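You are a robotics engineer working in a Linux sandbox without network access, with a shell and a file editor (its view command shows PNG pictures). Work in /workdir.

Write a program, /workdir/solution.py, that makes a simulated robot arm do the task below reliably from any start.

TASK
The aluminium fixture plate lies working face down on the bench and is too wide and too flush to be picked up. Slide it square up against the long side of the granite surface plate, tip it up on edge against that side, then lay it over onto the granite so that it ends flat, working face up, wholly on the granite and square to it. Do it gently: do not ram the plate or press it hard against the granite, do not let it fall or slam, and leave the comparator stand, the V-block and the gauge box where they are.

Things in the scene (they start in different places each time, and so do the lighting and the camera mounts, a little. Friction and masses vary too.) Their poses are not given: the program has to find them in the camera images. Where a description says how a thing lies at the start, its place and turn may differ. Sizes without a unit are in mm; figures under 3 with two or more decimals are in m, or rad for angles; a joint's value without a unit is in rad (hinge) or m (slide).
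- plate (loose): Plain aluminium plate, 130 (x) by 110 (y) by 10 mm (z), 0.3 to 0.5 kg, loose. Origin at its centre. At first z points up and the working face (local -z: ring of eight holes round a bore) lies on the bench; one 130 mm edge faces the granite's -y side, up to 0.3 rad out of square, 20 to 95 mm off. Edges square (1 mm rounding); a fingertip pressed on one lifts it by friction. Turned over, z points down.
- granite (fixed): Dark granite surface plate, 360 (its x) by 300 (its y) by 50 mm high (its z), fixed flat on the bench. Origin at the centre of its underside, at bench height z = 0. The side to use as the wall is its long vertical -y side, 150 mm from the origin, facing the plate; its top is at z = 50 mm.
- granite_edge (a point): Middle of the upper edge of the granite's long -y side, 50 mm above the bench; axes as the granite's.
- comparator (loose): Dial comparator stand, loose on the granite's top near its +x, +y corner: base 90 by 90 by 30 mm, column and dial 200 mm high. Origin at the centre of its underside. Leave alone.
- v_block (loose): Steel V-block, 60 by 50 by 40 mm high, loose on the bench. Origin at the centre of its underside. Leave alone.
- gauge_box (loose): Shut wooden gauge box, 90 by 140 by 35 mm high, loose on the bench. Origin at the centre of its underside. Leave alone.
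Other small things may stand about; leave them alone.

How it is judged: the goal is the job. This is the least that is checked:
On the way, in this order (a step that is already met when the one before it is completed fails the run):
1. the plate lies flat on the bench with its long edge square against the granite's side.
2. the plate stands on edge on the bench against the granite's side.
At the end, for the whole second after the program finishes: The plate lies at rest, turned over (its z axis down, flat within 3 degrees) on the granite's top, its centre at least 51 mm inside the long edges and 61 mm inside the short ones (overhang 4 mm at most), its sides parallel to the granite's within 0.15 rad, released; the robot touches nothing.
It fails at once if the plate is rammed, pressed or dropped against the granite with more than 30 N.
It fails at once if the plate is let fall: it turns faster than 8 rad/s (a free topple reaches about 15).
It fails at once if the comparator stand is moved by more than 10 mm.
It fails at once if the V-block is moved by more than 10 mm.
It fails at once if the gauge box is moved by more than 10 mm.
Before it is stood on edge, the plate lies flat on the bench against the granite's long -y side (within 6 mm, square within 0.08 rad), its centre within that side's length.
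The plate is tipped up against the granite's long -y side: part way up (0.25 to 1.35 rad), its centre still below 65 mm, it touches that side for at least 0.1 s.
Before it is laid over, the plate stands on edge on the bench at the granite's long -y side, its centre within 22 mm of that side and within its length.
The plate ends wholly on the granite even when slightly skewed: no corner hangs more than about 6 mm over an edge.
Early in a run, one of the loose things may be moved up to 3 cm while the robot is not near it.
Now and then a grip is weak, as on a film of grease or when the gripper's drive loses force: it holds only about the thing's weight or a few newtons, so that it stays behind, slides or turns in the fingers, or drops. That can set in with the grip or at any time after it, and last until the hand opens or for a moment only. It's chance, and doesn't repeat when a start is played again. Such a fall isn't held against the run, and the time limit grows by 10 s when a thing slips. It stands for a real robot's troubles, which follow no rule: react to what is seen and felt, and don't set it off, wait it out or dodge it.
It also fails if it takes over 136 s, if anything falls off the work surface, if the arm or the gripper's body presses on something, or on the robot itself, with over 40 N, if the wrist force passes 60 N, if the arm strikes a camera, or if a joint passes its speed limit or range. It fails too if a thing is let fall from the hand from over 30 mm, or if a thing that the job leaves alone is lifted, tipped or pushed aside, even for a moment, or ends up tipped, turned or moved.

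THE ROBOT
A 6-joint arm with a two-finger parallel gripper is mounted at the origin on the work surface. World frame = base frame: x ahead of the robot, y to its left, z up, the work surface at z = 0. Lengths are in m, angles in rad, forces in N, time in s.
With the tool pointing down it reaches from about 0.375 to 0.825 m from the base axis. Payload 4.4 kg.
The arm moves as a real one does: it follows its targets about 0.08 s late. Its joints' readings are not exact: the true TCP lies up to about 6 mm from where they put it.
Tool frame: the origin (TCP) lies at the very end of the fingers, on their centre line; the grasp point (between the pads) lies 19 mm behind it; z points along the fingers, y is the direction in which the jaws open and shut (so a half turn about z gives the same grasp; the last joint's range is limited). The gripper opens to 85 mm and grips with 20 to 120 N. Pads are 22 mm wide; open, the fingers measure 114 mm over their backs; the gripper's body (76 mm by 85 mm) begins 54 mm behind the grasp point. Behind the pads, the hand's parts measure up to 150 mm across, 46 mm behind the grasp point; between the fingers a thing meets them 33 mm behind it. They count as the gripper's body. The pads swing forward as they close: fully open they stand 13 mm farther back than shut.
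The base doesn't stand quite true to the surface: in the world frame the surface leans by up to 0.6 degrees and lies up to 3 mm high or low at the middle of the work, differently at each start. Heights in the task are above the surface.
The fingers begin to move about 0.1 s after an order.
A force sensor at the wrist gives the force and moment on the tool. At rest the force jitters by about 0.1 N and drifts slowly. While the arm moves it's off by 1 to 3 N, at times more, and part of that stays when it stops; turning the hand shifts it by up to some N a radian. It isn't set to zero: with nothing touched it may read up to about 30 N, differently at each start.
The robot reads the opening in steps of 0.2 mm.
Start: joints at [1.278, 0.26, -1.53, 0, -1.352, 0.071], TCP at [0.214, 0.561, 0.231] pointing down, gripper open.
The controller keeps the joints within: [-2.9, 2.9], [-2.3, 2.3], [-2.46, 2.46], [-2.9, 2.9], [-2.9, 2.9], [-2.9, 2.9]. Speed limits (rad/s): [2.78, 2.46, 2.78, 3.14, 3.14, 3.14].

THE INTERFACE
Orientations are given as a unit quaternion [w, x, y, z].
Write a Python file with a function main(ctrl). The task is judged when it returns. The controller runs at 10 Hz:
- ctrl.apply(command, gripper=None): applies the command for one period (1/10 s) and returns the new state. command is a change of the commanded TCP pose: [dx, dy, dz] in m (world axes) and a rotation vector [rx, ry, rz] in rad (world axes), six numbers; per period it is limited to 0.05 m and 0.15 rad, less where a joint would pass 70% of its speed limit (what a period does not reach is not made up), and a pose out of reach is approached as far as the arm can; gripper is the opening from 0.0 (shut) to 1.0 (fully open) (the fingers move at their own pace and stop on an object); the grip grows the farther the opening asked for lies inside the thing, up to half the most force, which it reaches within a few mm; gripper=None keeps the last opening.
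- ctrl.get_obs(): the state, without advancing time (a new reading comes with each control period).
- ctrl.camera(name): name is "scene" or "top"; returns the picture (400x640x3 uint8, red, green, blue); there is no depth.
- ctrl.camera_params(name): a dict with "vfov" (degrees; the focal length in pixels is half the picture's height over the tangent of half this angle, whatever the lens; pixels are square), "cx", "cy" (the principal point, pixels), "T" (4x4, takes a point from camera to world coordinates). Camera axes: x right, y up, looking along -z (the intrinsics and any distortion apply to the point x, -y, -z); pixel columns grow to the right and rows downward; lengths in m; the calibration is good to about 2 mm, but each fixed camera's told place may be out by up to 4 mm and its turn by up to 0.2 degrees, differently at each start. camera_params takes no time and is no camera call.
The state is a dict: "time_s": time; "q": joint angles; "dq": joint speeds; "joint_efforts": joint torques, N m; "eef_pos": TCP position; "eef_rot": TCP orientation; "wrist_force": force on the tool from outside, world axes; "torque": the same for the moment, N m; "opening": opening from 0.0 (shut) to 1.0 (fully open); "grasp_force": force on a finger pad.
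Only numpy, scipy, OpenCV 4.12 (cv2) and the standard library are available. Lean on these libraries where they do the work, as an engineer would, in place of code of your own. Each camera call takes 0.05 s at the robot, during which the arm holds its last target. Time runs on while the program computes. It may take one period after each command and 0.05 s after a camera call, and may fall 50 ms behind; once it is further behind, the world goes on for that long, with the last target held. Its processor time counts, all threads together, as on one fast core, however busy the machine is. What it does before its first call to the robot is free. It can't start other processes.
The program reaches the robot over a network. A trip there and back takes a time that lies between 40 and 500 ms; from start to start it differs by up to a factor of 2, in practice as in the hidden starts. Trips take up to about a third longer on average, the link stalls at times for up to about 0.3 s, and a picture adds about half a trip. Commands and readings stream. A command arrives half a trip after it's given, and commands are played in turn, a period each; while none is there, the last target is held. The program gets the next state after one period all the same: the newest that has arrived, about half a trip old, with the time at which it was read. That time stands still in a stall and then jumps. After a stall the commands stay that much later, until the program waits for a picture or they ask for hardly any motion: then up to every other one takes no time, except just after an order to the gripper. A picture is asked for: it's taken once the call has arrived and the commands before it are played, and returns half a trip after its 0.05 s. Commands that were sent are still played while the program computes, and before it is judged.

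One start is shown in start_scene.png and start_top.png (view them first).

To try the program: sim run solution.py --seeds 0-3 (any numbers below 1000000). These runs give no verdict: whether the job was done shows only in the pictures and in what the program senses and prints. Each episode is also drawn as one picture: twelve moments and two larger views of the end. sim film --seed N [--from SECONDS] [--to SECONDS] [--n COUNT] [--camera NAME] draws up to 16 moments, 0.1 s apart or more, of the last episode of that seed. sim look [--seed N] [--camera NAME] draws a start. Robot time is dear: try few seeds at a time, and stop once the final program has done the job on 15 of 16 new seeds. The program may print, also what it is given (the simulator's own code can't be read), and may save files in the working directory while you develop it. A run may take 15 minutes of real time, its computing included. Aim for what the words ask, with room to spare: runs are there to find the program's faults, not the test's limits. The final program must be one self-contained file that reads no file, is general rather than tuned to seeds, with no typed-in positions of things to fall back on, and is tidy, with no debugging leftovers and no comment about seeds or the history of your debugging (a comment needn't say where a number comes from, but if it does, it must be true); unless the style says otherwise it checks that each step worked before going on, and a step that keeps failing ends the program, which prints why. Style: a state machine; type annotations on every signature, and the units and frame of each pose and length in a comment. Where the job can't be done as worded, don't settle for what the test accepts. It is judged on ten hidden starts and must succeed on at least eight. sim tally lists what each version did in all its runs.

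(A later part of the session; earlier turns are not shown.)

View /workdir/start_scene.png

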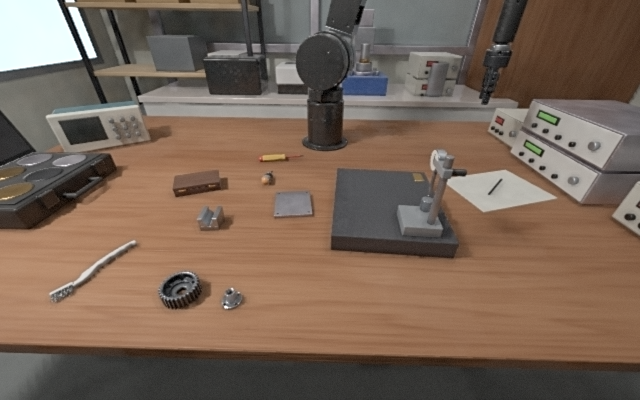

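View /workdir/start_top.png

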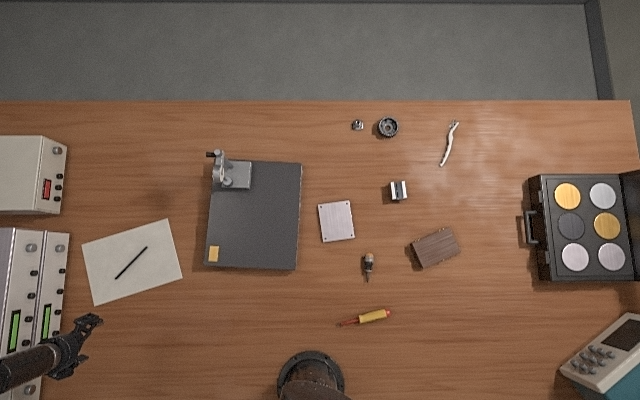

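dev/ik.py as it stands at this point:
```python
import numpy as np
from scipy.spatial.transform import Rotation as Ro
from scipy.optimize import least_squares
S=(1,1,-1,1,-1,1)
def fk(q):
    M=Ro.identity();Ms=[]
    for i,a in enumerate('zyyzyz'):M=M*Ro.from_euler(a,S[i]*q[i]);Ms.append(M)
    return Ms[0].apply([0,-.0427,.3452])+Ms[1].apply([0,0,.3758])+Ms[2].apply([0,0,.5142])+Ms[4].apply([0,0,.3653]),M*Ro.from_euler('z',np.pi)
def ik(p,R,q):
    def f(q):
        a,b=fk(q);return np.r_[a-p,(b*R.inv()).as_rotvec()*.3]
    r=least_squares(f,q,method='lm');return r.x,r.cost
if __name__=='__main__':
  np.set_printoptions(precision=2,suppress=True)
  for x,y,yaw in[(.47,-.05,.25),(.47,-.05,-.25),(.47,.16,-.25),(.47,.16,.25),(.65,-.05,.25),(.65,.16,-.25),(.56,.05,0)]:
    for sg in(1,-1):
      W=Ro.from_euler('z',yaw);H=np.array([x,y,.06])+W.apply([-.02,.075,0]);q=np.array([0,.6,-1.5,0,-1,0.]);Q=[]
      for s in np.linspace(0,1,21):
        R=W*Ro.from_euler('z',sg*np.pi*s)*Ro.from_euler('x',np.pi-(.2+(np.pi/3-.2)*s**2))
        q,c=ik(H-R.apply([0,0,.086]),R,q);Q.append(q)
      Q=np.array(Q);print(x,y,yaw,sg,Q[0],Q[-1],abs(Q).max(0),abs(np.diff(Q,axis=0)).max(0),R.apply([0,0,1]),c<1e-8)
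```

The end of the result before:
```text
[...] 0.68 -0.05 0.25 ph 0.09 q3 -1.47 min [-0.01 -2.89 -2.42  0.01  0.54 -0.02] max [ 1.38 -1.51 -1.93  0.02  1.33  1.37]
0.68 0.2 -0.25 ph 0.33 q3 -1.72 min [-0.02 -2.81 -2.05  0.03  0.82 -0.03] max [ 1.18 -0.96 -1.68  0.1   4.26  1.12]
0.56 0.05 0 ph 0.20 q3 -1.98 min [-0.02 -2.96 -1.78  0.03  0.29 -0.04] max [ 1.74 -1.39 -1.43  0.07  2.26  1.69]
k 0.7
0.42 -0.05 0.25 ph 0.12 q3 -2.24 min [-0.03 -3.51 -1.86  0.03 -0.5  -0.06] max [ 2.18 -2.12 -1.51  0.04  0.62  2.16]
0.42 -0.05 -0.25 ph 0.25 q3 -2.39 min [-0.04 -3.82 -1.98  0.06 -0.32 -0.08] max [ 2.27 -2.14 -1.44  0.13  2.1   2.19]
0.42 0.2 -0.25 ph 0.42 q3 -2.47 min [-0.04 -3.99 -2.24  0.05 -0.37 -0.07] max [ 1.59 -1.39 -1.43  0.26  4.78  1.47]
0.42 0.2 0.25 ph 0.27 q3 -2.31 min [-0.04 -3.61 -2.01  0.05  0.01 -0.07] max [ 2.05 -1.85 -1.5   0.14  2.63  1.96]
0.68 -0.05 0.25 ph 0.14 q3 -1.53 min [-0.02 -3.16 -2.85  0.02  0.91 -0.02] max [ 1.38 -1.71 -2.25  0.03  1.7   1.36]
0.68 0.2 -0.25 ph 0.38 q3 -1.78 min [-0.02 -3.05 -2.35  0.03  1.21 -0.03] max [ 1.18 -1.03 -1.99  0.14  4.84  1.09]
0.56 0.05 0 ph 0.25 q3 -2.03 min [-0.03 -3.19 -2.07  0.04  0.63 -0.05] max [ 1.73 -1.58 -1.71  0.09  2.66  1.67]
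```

```bash
cd /workdir && cat > solution.py <<'E'
"""Turn the fixture plate over onto the granite surface plate.

The fingertips slide the plate square against the granite's side and tip it up
by friction. The hand then takes it by its top edge, sets its lower edge on the
granite and lets it down on one finger. For that finger to get out from under
it without a drop, the held edge must come down beyond the granite's edge, so
the plate is given a half turn on the way and is pushed fully on afterwards.

Units are m, rad, N and s. Frames:
  world  the robot's base frame.
  wall   origin at the foot of the middle of the granite's -y side; u along that
         side, v into the granite, z up from the bench.
  tool   origin at the TCP; z along the fingers, y along the jaws' travel.
"""
from __future__ import annotations

from dataclasses import dataclass
from enum import Enum, auto
from typing import Any, Callable

import cv2
import numpy as np
from scipy.optimize import least_squares
from scipy.spatial.transform import Rotation

Array = np.ndarray
Path = Callable[[float], tuple[Array, Rotation]]  # progress 0..1 -> TCP pose (m, world)

PERIOD = 0.1  # s
UP = np.array([0.0, 0.0, 1.0])

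# The things: sizes in m along their own x, y, z.
PLATE = np.array([0.130, 0.110, 0.010])
GRANITE = np.array([0.360, 0.300, 0.050])
ROUNDING = 0.001  # m, of the plate's edges

# The robot, all lengths in m.
UPPER_ARM, FOREARM, HAND = 0.376, 0.514, 0.365  # shoulder to elbow to wrist to TCP
STROKE = 0.085  # the jaws' full opening
PAD_HALF_WIDTH = 0.011  # along tool x
FINGER_THICKNESS = 0.0075  # along tool y, at the tip
STIFFNESS = 15000.0  # N/m: force per commanded advance into a rigid contact
PARK = np.array([0.42, -0.28, 0.22])  # TCP (world) where the arm hides nothing from the cameras

# Pushing with two fingertips.
PUSH_OPENING = 0.5  # share of the stroke
PUSH_TIP_SETBACK = 0.002  # m the tips stand behind the TCP at that opening
PUSH_HEIGHT = 0.005  # m, tips above the surface that the plate lies on
PUSH_YAW = -np.pi / 2  # tool yaw that sets the jaws along the pushed edge
PUSH_CURVATURE = 12.0  # rad/m, the tightest turn that a pushed plate follows
AXLE = 0.038  # m ahead of its centre, the point about which a pushed plate turns
SLIDE_GAP = 0.016  # m left to the wall by the first push, to allow for the cameras' errors
SEAT_GAP = 0.0035  # m left for the slow approach

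# Tipping.
TIP_HEIGHT = 0.0035  # m, the fingertips' corner above the bench at the start
TIP_PITCH = -0.13  # rad the hand points away from the base at the start
TIP_SPEED = 0.014  # m/s along the arc
TIP_FORCE = 12.0  # N along the plate
JOINT_CRAWL = 0.008  # rad/s, the least speed kept up in shoulder, elbow and wrist

# Laying over.
GRIP_DEPTH = 0.024  # m of plate between the fingers
CARRY_CLEARANCE = 0.010  # m, the plate's lower edge above the granite
CARRY_LEAN = 0.2  # rad from upright, so that a plate that slips falls face up
LAY_SLOPE = np.radians(30)  # of plate and hand when the lower edge is set down
OVERHANG = 0.036  # m beyond the granite's edge when the plate comes to lie
HOME_MARGIN = 0.022  # m inside that edge at the end

MAX_FAILURES = 3  # of any one step


class StepFailed(Exception):
    """A step did not have its effect; it may be tried again after a look."""


# --------------------------------------------------------------------------- vision


@dataclass(frozen=True)
class Pose2:
    """A horizontal frame: origin xy (m) and yaw (rad) in its parent frame."""

    xy: Array
    yaw: float

    def axes(self) -> Array:
        c, s = np.cos(self.yaw), np.sin(self.yaw)
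        return np.array([[c, -s], [s, c]])

    def to_parent(self, xy: Array | list[float]) -> Array:
        return self.xy + np.asarray(xy) @ self.axes().T

    def to_local(self, xy: Array) -> Array:
        return (xy - self.xy) @ self.axes()

    def compose(self, child: Pose2) -> Pose2:
        return Pose2(self.to_parent(child.xy), self.yaw + child.yaw)

    def relative(self, other: Pose2) -> Pose2:
        return Pose2(self.to_local(other.xy), other.yaw - self.yaw)

    def shifted(self, x: float, y: float) -> Pose2:
        """This frame moved along its own axes (m)."""
        return Pose2(self.to_parent([x, y]), self.yaw)


def corners(pose: Pose2, size: Array) -> Array:
    """A box's four corners (m, the pose's parent frame)."""
    return pose.to_parent(np.array([[1, 1], [1, -1], [-1, -1], [-1, 1]]) * size[:2] / 2)


def wrap_half_turn(angle: float) -> float:
    return (angle + np.pi / 2) % np.pi - np.pi / 2


def grid(half_cells: int, cell: float) -> Array:
    """A square array of xy points (m) about the origin, x along the first index."""
    ticks = np.arange(-half_cells, half_cells + 1) * cell
    return np.stack(np.meshgrid(ticks, ticks, indexing="ij"), -1)


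class View:
    """One picture and its calibration. All poses and points are in m, world frame."""

    def __init__(self, ctrl: Any, camera: str) -> None:
        rgb = ctrl.camera(camera).astype(np.float32)
        params = ctrl.camera_params(camera)
        self.camera = np.asarray(params["T"])
        self.focal = rgb.shape[0] / 2 / np.tan(np.radians(params["vfov"]) / 2)
        self.centre = np.array([params["cx"], params["cy"]])
        self.red, self.green, self.blue = cv2.split(rgb)
        # Wood is orange; metal and granite are grey.
        self.tint = np.abs(self.red - self.blue)
        self.grey = np.clip(1 - 4 * self.tint / (self.red + self.blue + 10), 0, 1)

    def sample(self, image: Array, xy: Array, z: float) -> Array:
        """The image's values at a 2-D array of points at height z."""
        points = np.concatenate([xy, np.full(xy.shape[:-1] + (1,), z)], -1)
        seen = (points - self.camera[:3, 3]) @ self.camera[:3, :3]
        pixels = self.centre + self.focal * seen[..., :2] * [1, -1] / -seen[..., 2:]
        return cv2.remap(image, pixels.astype(np.float32), None, cv2.INTER_LINEAR,
                         borderMode=cv2.BORDER_REPLICATE)

    def search_box(self, image: Array, size: Array, z: float, about: Pose2,
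                   reach: tuple[float, float], yaws: Array) -> tuple[Pose2, float]:
        """The pose, within reach of `about`, at which a box's top stands out most on all sides."""
        cell, band = 0.004, 2
        nx, ny = np.round(size[:2] / 2 / cell).astype(int)
        points = grid(int((np.hypot(*reach) + size[0] / 2) / cell) + 3 * band, cell)
        best = (about, -np.inf)
        for yaw in yaws:
            xy = Pose2(about.xy, about.yaw + yaw).to_parent(points)
            flat = self.sample(image, xy, z)
            sides = []
            for axis, half, kernel in ((0, nx, (2 * ny - 3, 3)), (1, ny, (3, 2 * nx - 3))):
                strip = cv2.blur(flat, kernel)
                sides += [np.roll(strip, sign * (half - band), axis) - np.roll(strip, sign * (half + band), axis)
                          for sign in (1, -1)]
            score = (np.min(sides, 0) + np.mean(sides, 0)) / 2
            score[(np.abs(about.to_local(xy)) > reach).any(-1)] = -np.inf
            peak = np.unravel_index(np.argmax(score), score.shape)
            if score[peak] > best[1]:
                best = (Pose2(xy[peak], about.yaw + yaw), float(score[peak]))
        return best

    def fit_box(self, image: Array, size: Array, base: float, pose: Pose2) -> tuple[Pose2, float]:
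        """Fit the outline of a box standing at height `base`; also the share of it that fits."""
        offsets = np.arange(-0.009, 0.0091, 0.0005)
        for _ in range(2):
            points, normals = [], []
            for axis, sign in ((0, 1), (0, -1), (1, 1), (1, -1)):
                normal, along = sign * np.eye(2)[axis], np.eye(2)[1 - axis]
                span = size[1 - axis] / 2 - 0.012
                edge = normal * size[axis] / 2 + np.arange(-span, span, 0.003)[:, None] * along
                side_seen = pose.to_local(self.camera[:2, 3]) @ normal > size[axis] / 2
                across = pose.to_parent(edge[:, None] + offsets[:, None] * normal)
                profiles = self.sample(image, across, base if side_seen else base + size[2])
                slope = np.gradient(cv2.GaussianBlur(profiles, (0, 0), 3, sigmaY=1), axis=1)
                points.append(across[np.arange(len(edge)), slope.argmin(1)])
                normals.append(np.tile(normal, (len(edge), 1)))
            fit = least_squares(outline_misses, [*pose.xy, pose.yaw, 0.0], loss="cauchy", f_scale=0.001,
                                args=(np.concatenate(points), np.concatenate(normals), size))
            pose = Pose2(fit.x[:2], float(fit.x[2]))
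        return pose, float(np.mean(np.abs(fit.fun) < 0.002))

    def find_wall(self) -> Pose2:
        """The wall frame, from a search of the arm's whole reach ahead."""
        dark_grey = self.grey * np.clip((220 - self.green) / 50, 0, 1)
        rough, score = self.search_box(dark_grey, GRANITE, GRANITE[2], Pose2(np.array([0.6, 0.1]), 0.0),
                                       (0.25, 0.4), np.arange(-0.48, 0.49, 0.04))
        pose, share = self.fit_box(-np.minimum(self.tint, 45), GRANITE, 0.0, rough)
        if score < 0.2 or share < 0.45:
            raise StepFailed("the granite is not in sight")
        return pose.shifted(0.0, -GRANITE[1] / 2)

    def find_plate(self, base: float, about: Pose2, reach: tuple[float, float], turn: float) -> Pose2 | None:
        """The plate lying flat at height `base`, within `reach` and `turn` of `about`."""
        metal = (1.5 * self.blue - 0.5 * self.red) / 100
        rough, score = self.search_box(metal, PLATE, base + PLATE[2] / 2, about, reach,
                                       np.linspace(-turn, turn, 2 * round(turn / 0.07) + 1))
        pose, share = self.fit_box(metal, PLATE, base, rough)
        return pose if score > 0.15 and share > 0.5 else None

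    def shows_working_face(self, plate: Pose2, base: float) -> bool:
        """Whether the bore shows dark in the middle of the plate."""
        face = self.sample(self.green, plate.to_parent(grid(20, 0.002)), base + PLATE[2])
        return bool(face[18:23, 18:23].mean() < 0.8 * np.median(face))

    def landing_spot(self, plate: Pose2) -> Array:
        """Where the TCP (m, plate frame) can come down behind the plate with most room."""
        cell, half = 0.002, 90
        points = grid(half, cell)
        xy = plate.to_parent(points)
        red = self.sample(self.red, xy, 0.0)
        taken = (self.sample(self.grey, xy, 0.0) > 0.4) | (red < 0.7 * np.median(red))
        taken |= (np.abs(points) < PLATE[:2] / 2).all(-1)
        fingers = cv2.blur(taken.astype(np.float32), (round(2 * PAD_HALF_WIDTH / cell), 29))
        risk = cv2.GaussianBlur(fingers, (0, 0), 0.005 / cell)
        aside, standoff = np.abs(points[..., 0]), -points[..., 1] - PLATE[1] / 2 - PAD_HALF_WIDTH
        cost = risk + 0.3 * aside - 0.3 * standoff
        cost[(aside > 0.019) | (standoff < 0.005) | (standoff > 0.015)] = np.inf
        return points[np.unravel_index(np.argmin(cost), cost.shape)]


def outline_misses(guess: Array, points: Array, normals: Array, size: Array) -> Array:
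    """Distances (m) of edge points (world) from a box; guess is its x, y, yaw and apparent growth."""
    local = Pose2(guess[:2], guess[2]).to_local(points)
    return (local * normals).sum(1) - np.abs(normals) @ size[:2] / 2 - guess[3]


# --------------------------------------------------------------------------- motion


class Arm:
    """The commanded TCP pose and the newest readings. Everything is in m, world frame."""

    def __init__(self, ctrl: Any) -> None:
        self.ctrl = ctrl
        self.state = ctrl.get_obs()
        self.target = self.position.copy()
        self.attitude = self.rotation
        self.fresh = True  # whether the last period brought a new reading
        self.lag = 7  # periods from a command to the reading of its effect

    @property
    def position(self) -> Array:
        return np.asarray(self.state["eef_pos"])

    @property
    def rotation(self) -> Rotation:
        return Rotation.from_quat(self.state["eef_rot"], scalar_first=True)

    @property
    def force(self) -> Array:
        return np.asarray(self.state["wrist_force"])

    @property
    def jaw_gap(self) -> float:
        return float(self.state["opening"]) * STROKE

    def step(self, target: Array, attitude: Rotation, opening: float | None = None) -> None:
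        turn = (attitude * self.attitude.inv()).as_rotvec()
        before = self.state["time_s"]
        self.state = self.ctrl.apply(np.concatenate([target - self.target, turn]), opening)
        self.fresh = self.state["time_s"] > before
        self.target, self.attitude = target, attitude

    def hold(self, periods: int, opening: float | None = None) -> None:
        for i in range(periods):
            self.step(self.target, self.attitude, opening if i == 0 else None)

    def settle(self) -> Array:
        """Wait until the readings show the arm at rest; return the force that it reads there."""
        self.hold(self.lag)
        for _ in range(10):
            self.hold(1)
            if self.fresh and np.abs(self.state["dq"]).max() < 0.02:
                break
        return self.force

    def follow(self, path: Path, duration: float, opening: float | None = None) -> None:
        """Run along a path with a smooth start and stop, and measure the lag if it is fast."""
        periods = int(np.ceil(duration / PERIOD))
        sent, lags = [], []
        for i in range(1, periods + 1):
            t = i / periods
            self.step(*path(t * t * (3 - 2 * t)), opening if i == 1 else None)
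            sent.append(self.target)
            if i > 12 and np.linalg.norm(sent[-1] - sent[-2]) > 0.01:
                lags.append(np.argmin(np.linalg.norm(np.array(sent[::-1]) - self.position, axis=1)))
        if len(lags) > 5:
            self.lag = int(np.ceil(np.median(lags)))

    def move(self, target: Array, attitude: Rotation | None = None, speed: float = 0.2,
             opening: float | None = None) -> None:
        """Move in a straight line at a mean speed (m/s)."""
        start, first = self.target, self.attitude
        turn = np.zeros(3) if attitude is None else (attitude * first.inv()).as_rotvec()
        duration = max(np.linalg.norm(target - start) / speed, np.linalg.norm(turn) / 0.9, 0.4)
        self.follow(lambda s: (start + s * (target - start), Rotation.from_rotvec(s * turn) * first),
                    duration, opening)

    def creep_step(self, overshoot: float) -> float:
        """The advance (m) for this period that keeps the force of a sudden contact to `overshoot`."""
        return overshoot / STIFFNESS / self.lag if self.fresh else 0.0

    def feel_down(self, lowest: float, overshoot: float) -> float | None:
        """Descend to a contact and return the TCP's height there, or None on reaching `lowest`."""
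        rest = self.settle()
        while self.position[2] > lowest and self.target[2] > lowest - 0.01:
            self.step(self.target - self.creep_step(overshoot) * UP, self.attitude)
            if (self.force - rest)[2] > 3.5:
                return float(self.position[2])
        return None

    def step_without_reversal(self, shift: Array, point: Array) -> None:
        """Shift a point of the tool (m, tool frame) and pitch the hand outward as it goes.

        A joint that reverses in contact sticks for some mm of commanded travel, which the
        stiff contact turns into tens of newtons. The pitch is the least that keeps the
        shoulder, the elbow and the wrist each turning one way.
        """
        azimuth, shoulder, elbow, _, wrist, _ = self.state["q"]
        outward = np.array([np.cos(azimuth), np.sin(azimuth), 0.0])
        slopes = np.cumsum([shoulder, -elbow, -wrist])  # of the links, from upright
        swing = np.array([np.cos(slopes), -np.sin(slopes)]) * [UPPER_ARM, FOREARM, HAND]
        jacobian = np.vstack([np.cumsum(swing[:, ::-1], axis=1)[:, ::-1], -np.ones(3)]) * [-1, 1, -1]
        for_shift = np.linalg.solve(jacobian, [shift @ outward, shift[2], 0.0])
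        for_pitch = np.linalg.solve(jacobian, [0.0, 0.0, 1.0])
        pitch = np.max((JOINT_CRAWL * PERIOD - for_shift) / for_pitch)
        attitude = Rotation.from_rotvec(pitch * np.cross(outward, UP)) * self.attitude
        self.step(self.target + shift + self.attitude.apply(point) - attitude.apply(point), attitude)


def pushed(start: Pose2, distance: float, turn: float) -> Pose2:
    """A plate's pose after a push along its y by `distance` (m) on an arc of `turn` (rad)."""
    axle = Pose2(start.shifted(0.0, AXLE).xy, start.yaw + turn / 2)
    chord = distance * np.sinc(turn / 2 / np.pi)
    return Pose2(axle.to_parent([0.0, chord]), start.yaw + turn).shifted(0.0, -AXLE)


def plate_end(angle: float, height: float) -> Array:
    """(u, v, z) in m, wall frame, of the point `height` up the outer end of a plate tipped by `angle`."""
    c, s = np.cos(angle), np.sin(angle)
    heel = np.array([0.0, -ROUNDING - (PLATE[2] - 2 * ROUNDING) * s, ROUNDING])
    return heel + (PLATE[1] - ROUNDING) * np.array([0.0, -c, s]) + (height - ROUNDING) * np.array([0.0, s, c])


def clear_of_comparator(points: Array) -> bool:
    """Whether points (m, wall frame) keep out of the granite's +x, +y corner."""
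    return not ((points[:, 0] > 0.02) & (points[:, 1] > 0.55 * GRANITE[1])).any()


def edge_margin(plate: Pose2) -> float:
    """How far (m) the outermost corner of a plate (wall frame) lies inside the granite's edges."""
    return float((GRANITE[:2] / 2 - np.abs(corners(plate, PLATE) - [0.0, GRANITE[1] / 2])).min())


# --------------------------------------------------------------------------- the job


class State(Enum):
    LOOK = auto()
    LAND = auto()
    SLIDE = auto()
    SEAT = auto()
    TIP = auto()
    GRIP = auto()
    CARRY = auto()
    LAY = auto()
    PUSH_HOME = auto()
    DONE = auto()


class Job:
    """The state machine. Each step checks its own effect and names the next state."""

    def __init__(self, ctrl: Any) -> None:
        self.ctrl = ctrl
        self.arm = Arm(ctrl)
        unknown = Pose2(np.zeros(2), 0.0)
        self.wall_top: Pose2 | None = None  # the wall frame (m, world) as the top camera sees it,
        self.wall_scene = unknown  # as the scene camera sees it,
        self.wall = unknown  # and as the arm's readings put it
        self.bench = 0.0  # m, world z of the bench by the arm's readings
        self.touched = False  # whether `wall` and `bench` have been found by touch
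        self.plate = unknown  # m, wall frame
        self.spot = np.zeros(2)  # m, plate frame: where the TCP comes down
        self.free_force = np.zeros(3)  # N, world: the sensor's reading with nothing pressed

    def run(self) -> None:
        steps: dict[State, Callable[[], State]] = {
            State.LOOK: self.look, State.LAND: self.land, State.SLIDE: self.slide,
            State.SEAT: self.seat, State.TIP: self.tip, State.GRIP: self.grip,
            State.CARRY: self.carry, State.LAY: self.lay, State.PUSH_HOME: self.push_home,
        }
        failures = dict.fromkeys(State, 0)
        pushes = 0
        state = State.LOOK
        while state is not State.DONE:
            print(f"{self.arm.state['time_s']:6.1f} s  {state.name}")
            pushes += state is State.PUSH_HOME
            try:
                state = steps[state]()
            except StepFailed as reason:
                print(f"{state.name} failed: {reason}")
                failures[state] += 1
                if failures[state] >= MAX_FAILURES:
                    self.withdraw()
                    print(f"Giving up: {state.name} keeps failing.")
                    return
                state = State.LOOK
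            if state is State.PUSH_HOME and pushes > MAX_FAILURES:
                print("Giving up: pushing does not bring the plate square onto the granite.")
                return
        print("Done: the plate lies face up and square on the granite.")

    # Poses given in the wall frame (m, rad), turned into world poses for the arm.

    def at(self, u: float, v: float, z: float) -> Array:
        return np.append(self.wall.to_parent([u, v]), self.bench + z)

    def along(self, vector: Array) -> Array:
        return np.append(self.wall.axes() @ vector[:2], vector[2])

    def hand(self, yaw: float, lean: float = 0.0) -> Rotation:
        """The tool pointing down; at yaw 0 the jaws open along v and `lean` moves the wrist to +v."""
        return Rotation.from_euler("xz", [np.pi - lean, self.wall.yaw + yaw])

    def pusher(self, plate: Pose2, offset: Array, surface: float) -> tuple[Array, Rotation]:
        """The TCP at `offset` (m, plate frame), jaws along the plate's x, tips just above `surface`."""
        z = surface + PUSH_HEIGHT - PUSH_TIP_SETBACK
        return self.at(*plate.to_parent(offset), z), self.hand(PUSH_YAW + plate.yaw)

    def withdraw(self) -> None:
        """Rise clear of everything near, and go to the park pose."""
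        arm = self.arm
        if arm.target[2] < PARK[2] - 0.05:
            arm.move(np.append(arm.target[:2], PARK[2] - 0.05))
        arm.move(PARK, Rotation.from_euler("xz", [np.pi, -1.2]), speed=0.3, opening=PUSH_OPENING)

    def plate_from_scene(self, reach: float, turn: float) -> Pose2:
        """The plate (wall frame) as the scene camera finds it near its expected pose."""
        found = View(self.ctrl, "scene").find_plate(0.0, self.wall_scene.compose(self.plate), (reach, reach), turn)
        if found is None:
            raise StepFailed("the plate is not where it should be")
        return self.wall_scene.relative(found)

    def check_held(self) -> None:
        if abs(self.arm.jaw_gap - PLATE[2]) > 0.005:
            raise StepFailed("the plate is not between the fingers")

    # The steps.

    def look(self) -> State:
        """Find out from the park pose how the job stands."""
        self.withdraw()
        top = View(self.ctrl, "top")
        if self.wall_top is None:
            self.wall_top = top.find_wall()
        elif (plate := top.find_plate(GRANITE[2], self.wall_top.shifted(0.0, 0.14), (0.17, 0.15), np.pi / 2)):
            return self.judge(top, plate)
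        plate = top.find_plate(0.0, self.wall_top.shifted(0.0, -0.16), (0.18, 0.115), 0.7)
        if plate is None:
            raise StepFailed("the plate lies flat neither on the bench nor on the granite")
        if top.shows_working_face(plate, 0.0):
            raise StepFailed("the plate lies face up on the bench")
        # The plate ties the two cameras together, provided that it lies still meanwhile.
        in_scene = View(self.ctrl, "scene").find_plate(0.0, plate, (0.03, 0.02), 0.0)
        top = View(self.ctrl, "top")
        again = top.find_plate(0.0, plate, (0.01, 0.01), 0.0)
        if in_scene is None or again is None or np.linalg.norm(again.xy - plate.xy) > 0.002:
            raise StepFailed("the pictures disagree about the plate")
        self.plate = self.wall_top.relative(again)
        self.wall_scene = in_scene.compose(again.relative(self.wall_top))
        if not self.touched:
            self.wall = self.wall_top.shifted(0.0, again.to_local(in_scene.xy)[1] / 2)
        self.spot = top.landing_spot(again)
        return State.LAND

    def judge(self, top: View, plate: Pose2) -> State:
        """Decide what is left to do for a plate (world) that lies on the granite."""
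        if not top.shows_working_face(plate, GRANITE[2]):
            raise StepFailed("the plate lies face down on the granite")
        local = self.wall_top.relative(plate)
        self.plate = Pose2(local.xy, wrap_half_turn(local.yaw))
        margin = edge_margin(self.plate)
        print(f"On the granite: {margin * 1000:.0f} mm inside its edges, {self.plate.yaw:+.3f} rad out of square.")
        return State.DONE if margin > 0.005 and abs(self.plate.yaw) < 0.07 else State.PUSH_HOME

    def land(self) -> State:
        """Bring the fingertips down behind the plate and find the bench by touch."""
        arm = self.arm
        target, attitude = self.pusher(self.plate, self.spot, 0.0)
        arm.move(target + 0.07 * UP, attitude, speed=0.25)
        seen = self.plate_from_scene(0.04, 0.21)
        if np.linalg.norm(seen.xy - self.plate.xy) > 0.006:
            raise StepFailed("the plate has been moved")
        if not self.touched:
            arm.move(np.append(target[:2], 0.010), speed=0.08)
            height = arm.feel_down(-0.016, 22.0)
            if height is None:
                raise StepFailed("no bench felt")
            self.bench = height + PUSH_TIP_SETBACK
            arm.move(np.append(target[:2], height + 0.012), speed=0.03)
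        arm.move(self.pusher(self.plate, self.spot, 0.0)[0], speed=0.06 if self.touched else 0.015)
        return State.SLIDE

    def slide(self) -> State:
        """Push the plate square and to within a measured gap of the wall."""
        arm, start = self.arm, self.plate
        contact = np.array([self.spot[0], -PLATE[1] / 2 - PAD_HALF_WIDTH])
        distance = -start.xy[1] - PLATE[1] / 2 - SLIDE_GAP
        turn = float(np.clip(-start.yaw, *(np.array([-1, 1]) * PUSH_CURVATURE * max(distance, 0.0))))
        arm.move(self.pusher(start.shifted(0.0, min(distance, 0.0)), contact, 0.0)[0], speed=0.025)
        if distance > 0:
            arm.follow(lambda s: self.pusher(pushed(start, s * distance, s * turn), contact, 0.0),
                       max(distance / 0.03, 1.0))
            self.plate = pushed(start, distance, turn)
        expected = self.plate
        arm.move(*self.tipper(-0.012), speed=0.03, opening=0.0)
        self.plate = self.plate_from_scene(0.02, 0.14)
        if abs(self.plate.xy[1] - expected.xy[1]) > 0.018 or abs(self.plate.yaw) > 0.25:
            self.plate = expected
            raise StepFailed("the plate did not follow the fingers")
        if distance > 0 and not self.touched:
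            self.wall = self.wall.shifted(0.0, expected.xy[1] - self.plate.xy[1])
        return State.SEAT

    def tipper(self, advance: float) -> tuple[Array, Rotation]:
        """The shut fingertips' pose for tipping, `advance` (m) along v from touching the plate."""
        point = self.at(self.plate.xy[0], self.plate.xy[1] - PLATE[1] / 2 + advance, TIP_HEIGHT)
        outward = np.array([np.cos(self.arm.state["q"][0]), np.sin(self.arm.state["q"][0]), 0.0])
        attitude = Rotation.from_rotvec(TIP_PITCH * np.cross(outward, UP)) * self.hand(PUSH_YAW)
        return point - attitude.apply(leading_corner(attitude)), attitude

    def seat(self) -> State:
        """Creep forward until the plate is felt to bear on the wall."""
        arm = self.arm
        gap = -self.plate.xy[1] - PLATE[1] / 2
        target, attitude = self.tipper(gap - SEAT_GAP)
        arm.move(target, attitude, speed=0.02)
        self.free_force = arm.settle()
        inward = self.along(np.array([0.0, 1.0, 0.0]))
        while (self.free_force - arm.force) @ inward < 3.0:
            if (arm.target - target) @ inward > 0.025:
                raise StepFailed("no wall felt")
            arm.step_without_reversal(arm.creep_step(9.0) * inward, leading_corner(arm.attitude))
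        self.wall = self.wall.shifted(0.0, self.fingertip()[1] + PLATE[1])
        self.touched = True
        return State.TIP

    def fingertip(self) -> Array:
        """(u, v, z) in m, wall frame, of the fingertips' leading corner as last read."""
        point = self.arm.position + self.arm.rotation.apply(leading_corner(self.arm.rotation))
        return np.append(self.wall.to_local(point[:2]), point[2] - self.bench)

    def tip(self) -> State:
        """Carry the plate's outer end up its arc by friction, holding the force along the plate."""
        arm = self.arm
        height = self.fingertip()[2]
        angles = np.linspace(0.0, np.pi / 2 + 0.1, 200)
        arc = np.array([plate_end(a, height) for a in angles])
        angle, press, speed, slack = 0.0, 0.0, 0.0, 0
        unseen = [0.0] * arm.lag  # the corrections (m) that the readings do not show yet
        while angle < np.pi / 2 or unseen_motion(arm):
            reached = angles[np.argmin(np.linalg.norm(arc[:, 1:] - self.fingertip()[1:], axis=1))]
            force = (arm.force - self.free_force) @ self.along(np.array([0.0, -np.cos(reached), np.sin(reached)]))
            slack = slack + 1 if force < 1.0 else 0
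            if slack > 8:
                raise StepFailed("the plate slid off the fingertips")
            correction = 0.0
            if arm.fresh and angle > 0.03:
                correction = 0.2 * ((TIP_FORCE - force) / STIFFNESS - sum(unseen))
            unseen = unseen[1:] + [correction]
            speed = min(speed + 0.0015, TIP_SPEED, 0.003 + 0.1 * (np.pi / 2 - angle))
            ahead = min(angle + speed * PERIOD / PLATE[1], np.pi / 2)
            shift = pressed_end(ahead, height, press + correction) - pressed_end(angle, height, press)
            angle, press = ahead, press + correction
            arm.step_without_reversal(self.along(shift), leading_corner(arm.attitude))
        return State.GRIP

    def grip(self) -> State:
        """Take the standing plate by its top edge."""
        arm = self.arm
        u = self.plate.xy[0]
        above = PLATE[1] + 0.025
        arm.move(np.append(arm.target[:2], self.bench + above), speed=0.04)
        middle = -PLATE[2] / 2 - 0.0025  # a little off the wall, so that the jaws do not press it there
        arm.move(self.at(u, middle, above), self.hand(0.0), opening=PUSH_OPENING)
        arm.move(self.at(u, middle, PLATE[1] - GRIP_DEPTH), speed=0.05)
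        for opening in (0.35, 0.27, 0.21, 0.17, 0.14, 0.11, 0.08, 0.0):
            arm.hold(1, opening)
        arm.settle()
        self.check_held()
        return State.CARRY

    def holding(self, hinge: Array, yaw: float, lean: float) -> tuple[Array, Rotation]:
        """The TCP's pose that puts the held plate's lower edge (back face) at `hinge` (m, wall frame)."""
        attitude = self.hand(yaw, lean)
        return self.at(*hinge) - attitude.apply([0.0, -PLATE[2] / 2, PLATE[1] - GRIP_DEPTH]), attitude

    def carry(self) -> State:
        """Lift the plate over the granite, give it a half turn and lean it over."""
        arm = self.arm
        z = GRANITE[2] + CARRY_CLEARANCE
        arm.move(*self.holding(np.array([self.plate.xy[0], -0.006, z]), 0.0, 0.0), speed=0.07)
        # Nearer to the base the wrist would be out of reach; farther out lies the comparator.
        u = float(np.clip(0.54 - self.wall.xy[0], -0.04, 0.03))
        hinge = np.array([u, PLATE[1] - OVERHANG, z])
        arm.move(*self.holding(hinge, 0.0, CARRY_LEAN), speed=0.08)
        self.check_held()
        final_lean = np.pi / 2 - LAY_SLOPE
        arm.follow(lambda s: self.holding(hinge, -np.pi * s, CARRY_LEAN + (final_lean - CARRY_LEAN) * s * s), 3.8)
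        self.plate = Pose2(np.array([u, PLATE[1] / 2 - OVERHANG]), 0.0)
        return State.LAY

    def lay(self) -> State:
        """Set the lower edge down, then let the held edge down on the lower finger."""
        arm = self.arm
        arm.feel_down(arm.target[2] - CARRY_CLEARANCE - 0.007, 40.0)
        self.check_held()
        u = self.plate.xy[0]
        attitude = arm.attitude
        start = arm.target
        down = attitude.apply([0.0, -1.0, 0.0])  # the way the lower finger goes as the jaws open
        for opening in np.linspace(PLATE[2] / STROKE, PUSH_OPENING, 12):
            arm.hold(1, float(opening))
        opened = (PUSH_OPENING * STROKE - PLATE[2]) / 2 * down - PUSH_TIP_SETBACK * attitude.apply(UP)
        slope = LAY_SLOPE - np.linalg.norm(opened) / PLATE[1]

        def lowered(s: float) -> tuple[Array, Rotation]:
            a = slope + s * (-0.08 - slope)
            swing = PLATE[1] * np.array([0.0, np.cos(slope) - np.cos(a), np.sin(a) - np.sin(slope)])
            return start + self.along(swing), attitude

        arm.follow(lowered, 3.0)
        arm.move(arm.target + self.along(np.array([0.0, -0.045, 0.01])), speed=0.05)
        arm.move(arm.target + 0.06 * UP, speed=0.1)
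        return State.PUSH_HOME

    def push_home(self) -> State:
        """Push the plate wholly and squarely onto the granite."""
        arm = self.arm
        start, half_depth, distance, turn = self.plan_push()
        behind = np.array([0.0, -half_depth - PAD_HALF_WIDTH - 0.015])
        contact = np.array([0.0, -half_depth - PAD_HALF_WIDTH])
        target, attitude = self.pusher(start, behind, GRANITE[2])
        arm.move(target + 0.045 * UP, attitude, speed=0.25, opening=PUSH_OPENING)
        arm.move(target, speed=0.045)
        arm.move(self.pusher(start, contact, GRANITE[2])[0], speed=0.025)
        arm.follow(lambda s: self.pusher(pushed(start, s * distance, s * turn), contact, GRANITE[2]),
                   max(distance / 0.035, 1.0))
        arm.move(self.pusher(pushed(start, distance, turn), behind, GRANITE[2] + 0.005)[0], speed=0.04)
        return State.LOOK

    def plan_push(self) -> tuple[Pose2, float, float, float]:
        """The best single push on the granite.

        Returns the plate's frame (wall frame) with y turned into the direction of the push,
        half the plate's size that way (m), and the push's distance (m) and turn (rad).
        """
        best, least = None, np.inf
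        for quarters in range(-3, 4):
            side = quarters * np.pi / 2
            start = Pose2(self.plate.xy, self.plate.yaw + side)
            half_depth = PLATE[1 - quarters % 2] / 2
            for distance in np.arange(0.006, 0.2, 0.004):
                turn = float(np.clip(-self.plate.yaw, -PUSH_CURVATURE * distance, PUSH_CURVATURE * distance))
                stages = [pushed(start, s * distance, s * turn) for s in (0.5, 1.0)]
                plates = [Pose2(p.xy, p.yaw - side) for p in stages]
                swept = np.vstack([corners(p, PLATE) for p in plates] + [start.to_parent([[0.0, -half_depth - 0.06]])])
                wrist_ok = all(-2.0 < self.wall.yaw + PUSH_YAW + p.yaw + np.pi / 2 + 1.0 < 3.6 and abs(p.yaw) < 9
                               for p in (start, stages[-1]))
                cost = 10 * max(HOME_MARGIN - edge_margin(plates[-1]), 0.0) + abs(plates[-1].yaw) + distance
                if wrist_ok and clear_of_comparator(swept) and cost < least:
                    best, least = (start, half_depth, float(distance), turn), cost
        if best is None:
            raise StepFailed("no push keeps clear of the comparator")
        return best


def unseen_motion(arm: Arm) -> bool:
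    return False


def pressed_end(angle: float, height: float, press: float) -> Array:
    """`plate_end`, moved along the plate by what the arm yields under the force, and `press` (m) more."""
    return plate_end(angle, height) + (TIP_FORCE / STIFFNESS + press) * np.array([0.0, np.cos(angle), -np.sin(angle)])


def leading_corner(attitude: Rotation) -> Array:
    """The lowest point (m, tool frame) of the shut fingertips' edge that faces the wall."""
    tilt = attitude.apply([0.0, 1.0, 0.0])[2]
    return np.array([-PAD_HALF_WIDTH, -FINGER_THICKNESS * np.sign(tilt), 0.0])


def main(ctrl: Any) -> None:
    Job(ctrl).run()
E
cat > dev/tail.py <<'E'

import pickle as _pk, glob as _gl, builtins as _b
class _C:
    def __init__(s,c): s.c=c;s.log=[];s.ims=[];s.job=None;s.tag=''
    def get_obs(s): return s.c.get_obs()
    def camera_params(s,n): return s.c.camera_params(n)
    def camera(s,n):
        im=s.c.camera(n);s.ims.append((n,s.tag,s.c.get_obs()['time_s'],im,s.c.camera_params(n)));return im
    def apply(s,cmd,g=None):
        o=s.c.apply(cmd,g);j=s.job
        s.log.append(dict(o,cmd=j.arm.target+cmd[:3],tag=s.tag,wall=(j.wall.xy,j.wall.yaw,j.bench),free=j.free_force,lag=j.arm.lag,plate=(j.plate.xy,j.plate.yaw),spot=j.spot))
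        return o
def main(ctrl):
    c=_C(ctrl);j=Job(c);c.job=j
    def wrap(name):
        f=getattr(j,name)
        def g():
            c.tag=name
            if name==STOP: return State.DONE
            return f()
        setattr(j,name,g)
    for n in 'look land slide seat tip grip carry lay push_home'.split():wrap(n)
    try: j.run()
    finally:
        n=len(_gl.glob('/workdir/dev/r_*.pkl'));print('log',n)
        _pk.dump(dict(log=c.log,ims=c.ims,top=(j.wall_top.xy,j.wall_top.yaw)),open(f'/workdir/dev/r_{n}.pkl','wb'))
E
cat > dev/go.sh <<'E'
#!/bin/bash
cd /workdir; (cat solution.py; echo "STOP='$2'"; cat dev/tail.py) > dev/logged.py; sim run dev/logged.py --seeds $1
E
chmod +x dev/go.sh
cat > dev/tv3.py <<'E'
import sys;sys.path.insert(0,'.');sys.path.insert(0,'dev')
from solution import *
import pickle,time
class F:
    def __init__(s,im,p):s.im=im;s.p=p
    def camera(s,n):return s.im
    def camera_params(s,n):return s.p
if __name__=='__main__':
  P=pickle.load(open('dev/g_1.pkl','rb'))['top_p'];R=[]
  for i,f in enumerate(open('dev/looks.txt').read().split()):
    im=cv2.imread(f);v=View(F(im[...,::-1],P),'top');t=time.process_time()
    try:w=v.find_wall()
    except StepFailed as e:print(i+8,e);continue
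    p=v.find_plate(0,w.shifted(0,-.16),(.18,.115),.7);og=v.find_plate(.05,w.shifted(0,.14),(.17,.15),np.pi/2)
    l=w.relative(p);sp=v.landing_spot(p)
    print(i+8,w.xy.round(3),round(w.yaw,2),l.xy.round(3),round(l.yaw,2),'r %.3f'%np.hypot(*w.to_parent([l.xy[0],-.11])),sp.round(3),og,v.shows_working_face(p,0),round(time.process_time()-t,2))
  import ik
  class A(Arm):
    def __init__(s,q):
        p,r=ik.fk(q);s.state=dict(q=q);s.target=p;s.attitude=r
    def step(s,t,a):print((ik.ik(t,a,s.state['q'])[0]-s.state['q'])*10)
  for sh in([0,0,.0014],[.0006,.001,0],[-.0006,.001,0],[0,0,0]):A(np.array([0,.5,-1.7,0,-.94,1.5])).step_without_reversal(np.array(sh),np.zeros(3))
E
python3 dev/tv3.py
```

```text
8 [ 0.537 -0.013] 0.07 [ 0.006 -0.131] -0.09 r 0.564 [ 0.   -0.08] None False 0.62
9 [0.667 0.043] 0.11 [-0.002 -0.098] 0.26 r 0.680 [ 0.   -0.08] Pose2(xy=array([0.76743414, 0.30816671]), yaw=1.4072792314540534) False 0.79
10 [0.561 0.062] -0.18 [-0.015 -0.142] 0.2 r 0.527 [ 0.   -0.08] None False 0.74
11 [ 0.524 -0.002] -0.2 [-0.036 -0.098] -0.22 r 0.478 [ 0.   -0.08] None False 0.73
12 [ 0.639 -0.013] -0.16 [-0.023 -0.14 ] -0.23 r 0.611 [-0.018 -0.076] Pose2(xy=array([0.83549402, 0.22247483]), yaw=1.4299367127910028) False 0.68
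13 [0.608 0.13 ] -0.1 [-0.041 -0.1  ] -0.3 r 0.557 [ 0.   -0.08] None False 0.66
14 [0.627 0.088] 0.1 [-0.006 -0.124] 0.13 r 0.632 [ 0.   -0.08] None False 0.74
15 [0.547 0.082] -0.22 [-0.009 -0.143] -0.09 r 0.515 [ 0.   -0.08] None False 0.86
16 [ 0.54  -0.062] -0.06 [-0.006 -0.151] 0.21 r 0.554 [ 0.   -0.08] Pose2(xy=array([0.69026907, 0.18603136]), yaw=0.061242729386109855) False 0.86
17 [ 0.528 -0.029] -0.09 [-0.033 -0.131] 0.06 r 0.504 [ 0.   -0.08] Pose2(xy=array([0.67759496, 0.18729634]), yaw=1.4851691046054736) False 0.89
18 [ 0.674 -0.04 ] -0.21 [ 0.013 -0.12 ] 0.04 r 0.681 [ 0.   -0.08] None False 0.75
19 [0.536 0.165] -0.19 [-0.026 -0.115] 0.02 r 0.494 [ 0.   -0.08] None False 0.64
20 [0.495 0.11 ] -0.0 [-0.021 -0.149] 0.29 r 0.473 [ 0.   -0.08] None False 0.62
21 [0.439 0.018] -0.17 [-0.006 -0.098] -0.23 r 0.425 [ 0.   -0.08] Pose2(xy=array([0.63764047, 0.24987862]), yaw=-1.648643807243797) False 0.61
22 [0.561 0.096] 0.05 [-0.015 -0.101] 0.21 r 0.552 [ 0.   -0.08] None False 0.64
23 [ 0.668 -0.005] -0.2 [-0.006 -0.103] -0.17 r 0.651 [ 0.   -0.08] Pose2(xy=array([0.85956067, 0.21575279]), yaw=1.2679100886647094) False 0.6
24 [ 0.532 -0.086] -0.04 [-0.009 -0.119] -0.24 r 0.554 [ 0.   -0.08] Pose2(xy=array([0.69628259, 0.16559725]), yaw=-0.09025861564528644) False 0.64
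25 [0.585 0.007] -0.05 [-0.042 -0.138] 0.17 r 0.547 [ 0.   -0.08] Pose2(xy=array([0.71858277, 0.24211421]), yaw=-1.3565818639230964) False 0.59
26 [0.541 0.047] 0.05 [ 0.003 -0.119] -0.2 r 0.553 [ 0.   -0.08] Pose2(xy=array([0.66135408, 0.29217633]), yaw=1.5453900173162365) False 0.61
27 [0.672 0.039] -0.11 [ 0.011 -0.108] -0.18 r 0.675 [ 0.   -0.08] None False 0.69
28 [ 0.583 -0.035] -0.22 [-0.04  -0.132] 0.27 r 0.537 [ 0.   -0.08] Pose2(xy=array([0.7802718, 0.1869711]), yaw=0.012620981796970769) False 0.61
29 [0.601 0.148] -0.09 [-0.036 -0.157] -0.07 r 0.557 [ 0.   -0.08] None False 0.74
30 [0.671 0.03 ] 0.04 [ 0.004 -0.107] -0.23 r 0.684 [ 0.   -0.08] Pose2(xy=array([0.79392412, 0.28971486]), yaw=1.684666906019518) False 0.61
31 [0.619 0.065] -0.05 [-0.006 -0.149] -0.19 r 0.609 [ 0.   -0.08] Pose2(xy=array([0.76487966, 0.29219895]), yaw=-1.5034602928740937) False 0.68
32 [0.559 0.135] -0.06 [-0.004 -0.101] 0.1 r 0.550 [ 0.   -0.08] None False 0.65
33 [0.545 0.154] -0.14 [-0.014 -0.138] 0.03 r 0.518 [ 0.   -0.08] None False 0.69
34 [0.589 0.023] 0.02 [-0.013 -0.106] 0.24 r 0.584 [ 0.   -0.08] Pose2(xy=array([0.71736773, 0.29222421]), yaw=1.6875490395359418) False 0.61
35 [0.547 0.131] 0.18 [-0.037 -0.159] 0.25 r 0.531 [ 0.   -0.08] None False 0.61
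36 [0.554 0.077] -0.07 [-0.003 -0.127] 0.22 r 0.544 [ 0.   -0.08] Pose2(xy=array([0.70574589, 0.30869193]), yaw=1.4292346125254418) False 0.59
37 [ 0.556 -0.076] 0.08 [-0.026 -0.128] -0.26 r 0.570 [ 0.   -0.08] Pose2(xy=array([0.66503522, 0.1735703 ]), yaw=-1.3883761772448862) False 0.6
38 [ 0.531 -0.075] 0.02 [ 0.014 -0.151] -0.0 r 0.577 [ 0.   -0.08] None False 0.6
39 [0.553 0.125] -0.09 [-0.009 -0.108] -0.16 r 0.535 [ 0.   -0.08] Pose2(xy=array([0.72874899, 0.38123199]), yaw=1.01040521625646) False 0.62
40 [0.569 0.017] -0.19 [-0.003 -0.099] -0.1 r 0.553 [ 0.   -0.08] None False 0.66
41 [0.566 0.184] 0.11 [ 0.008 -0.14 ] 0.06 r 0.590 [ 0.   -0.08] None False 0.61
42 [ 0.613 -0.053] 0.03 [-0.039 -0.099] 0.17 r 0.601 [ 0.    -0.076] None False 0.64
43 [0.526 0.082] 0.11 [-0.01  -0.144] -0.15 r 0.528 [ 0.   -0.08] Pose2(xy=array([0.62526955, 0.34748957]), yaw=-1.233443050091407) False 0.64
44 [ 0.592 -0.045] 0.2 [-0.034 -0.103] -0.1 r 0.602 [ 0.   -0.08] Pose2(xy=array([0.69550152, 0.22836474]), yaw=0.09181070220090701) False 0.86
45 [0.502 0.088] 0.11 [-0.016 -0.111] 0.06 r 0.498 [ 0.   -0.08] Pose2(xy=array([0.59960248, 0.36616089]), yaw=-1.2790602771899353) False 0.73
46 [0.562 0.042] 0.04 [ 0.011 -0.146] 0.16 r 0.581 [ 0.   -0.08] Pose2(xy=array([0.68209384, 0.31494934]), yaw=1.5710584038225313) False 0.61
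47 [0.49  0.131] -0.15 [ 0.014 -0.142] 0.21 r 0.488 [ 0.   -0.08] None False 0.6
[-7.92561365e-18 -4.09895755e-02 -2.50787895e-02  4.00233767e-18
  7.97056287e-03  0.00000000e+00]
[ 1.67928704e-02 -9.53789334e-03 -1.37366755e-02 -8.85844780e-05
  3.07760749e-02  1.68451847e-02]
[ 1.68011424e-02 -1.59410158e-02 -2.28437564e-02 -3.68052573e-05
  8.65569943e-03  1.68228492e-02]
[-4.28949465e-17 -8.00745332e-03 -1.14942755e-02  5.14716845e-18
  1.36067192e-02 -2.22044605e-15]
```

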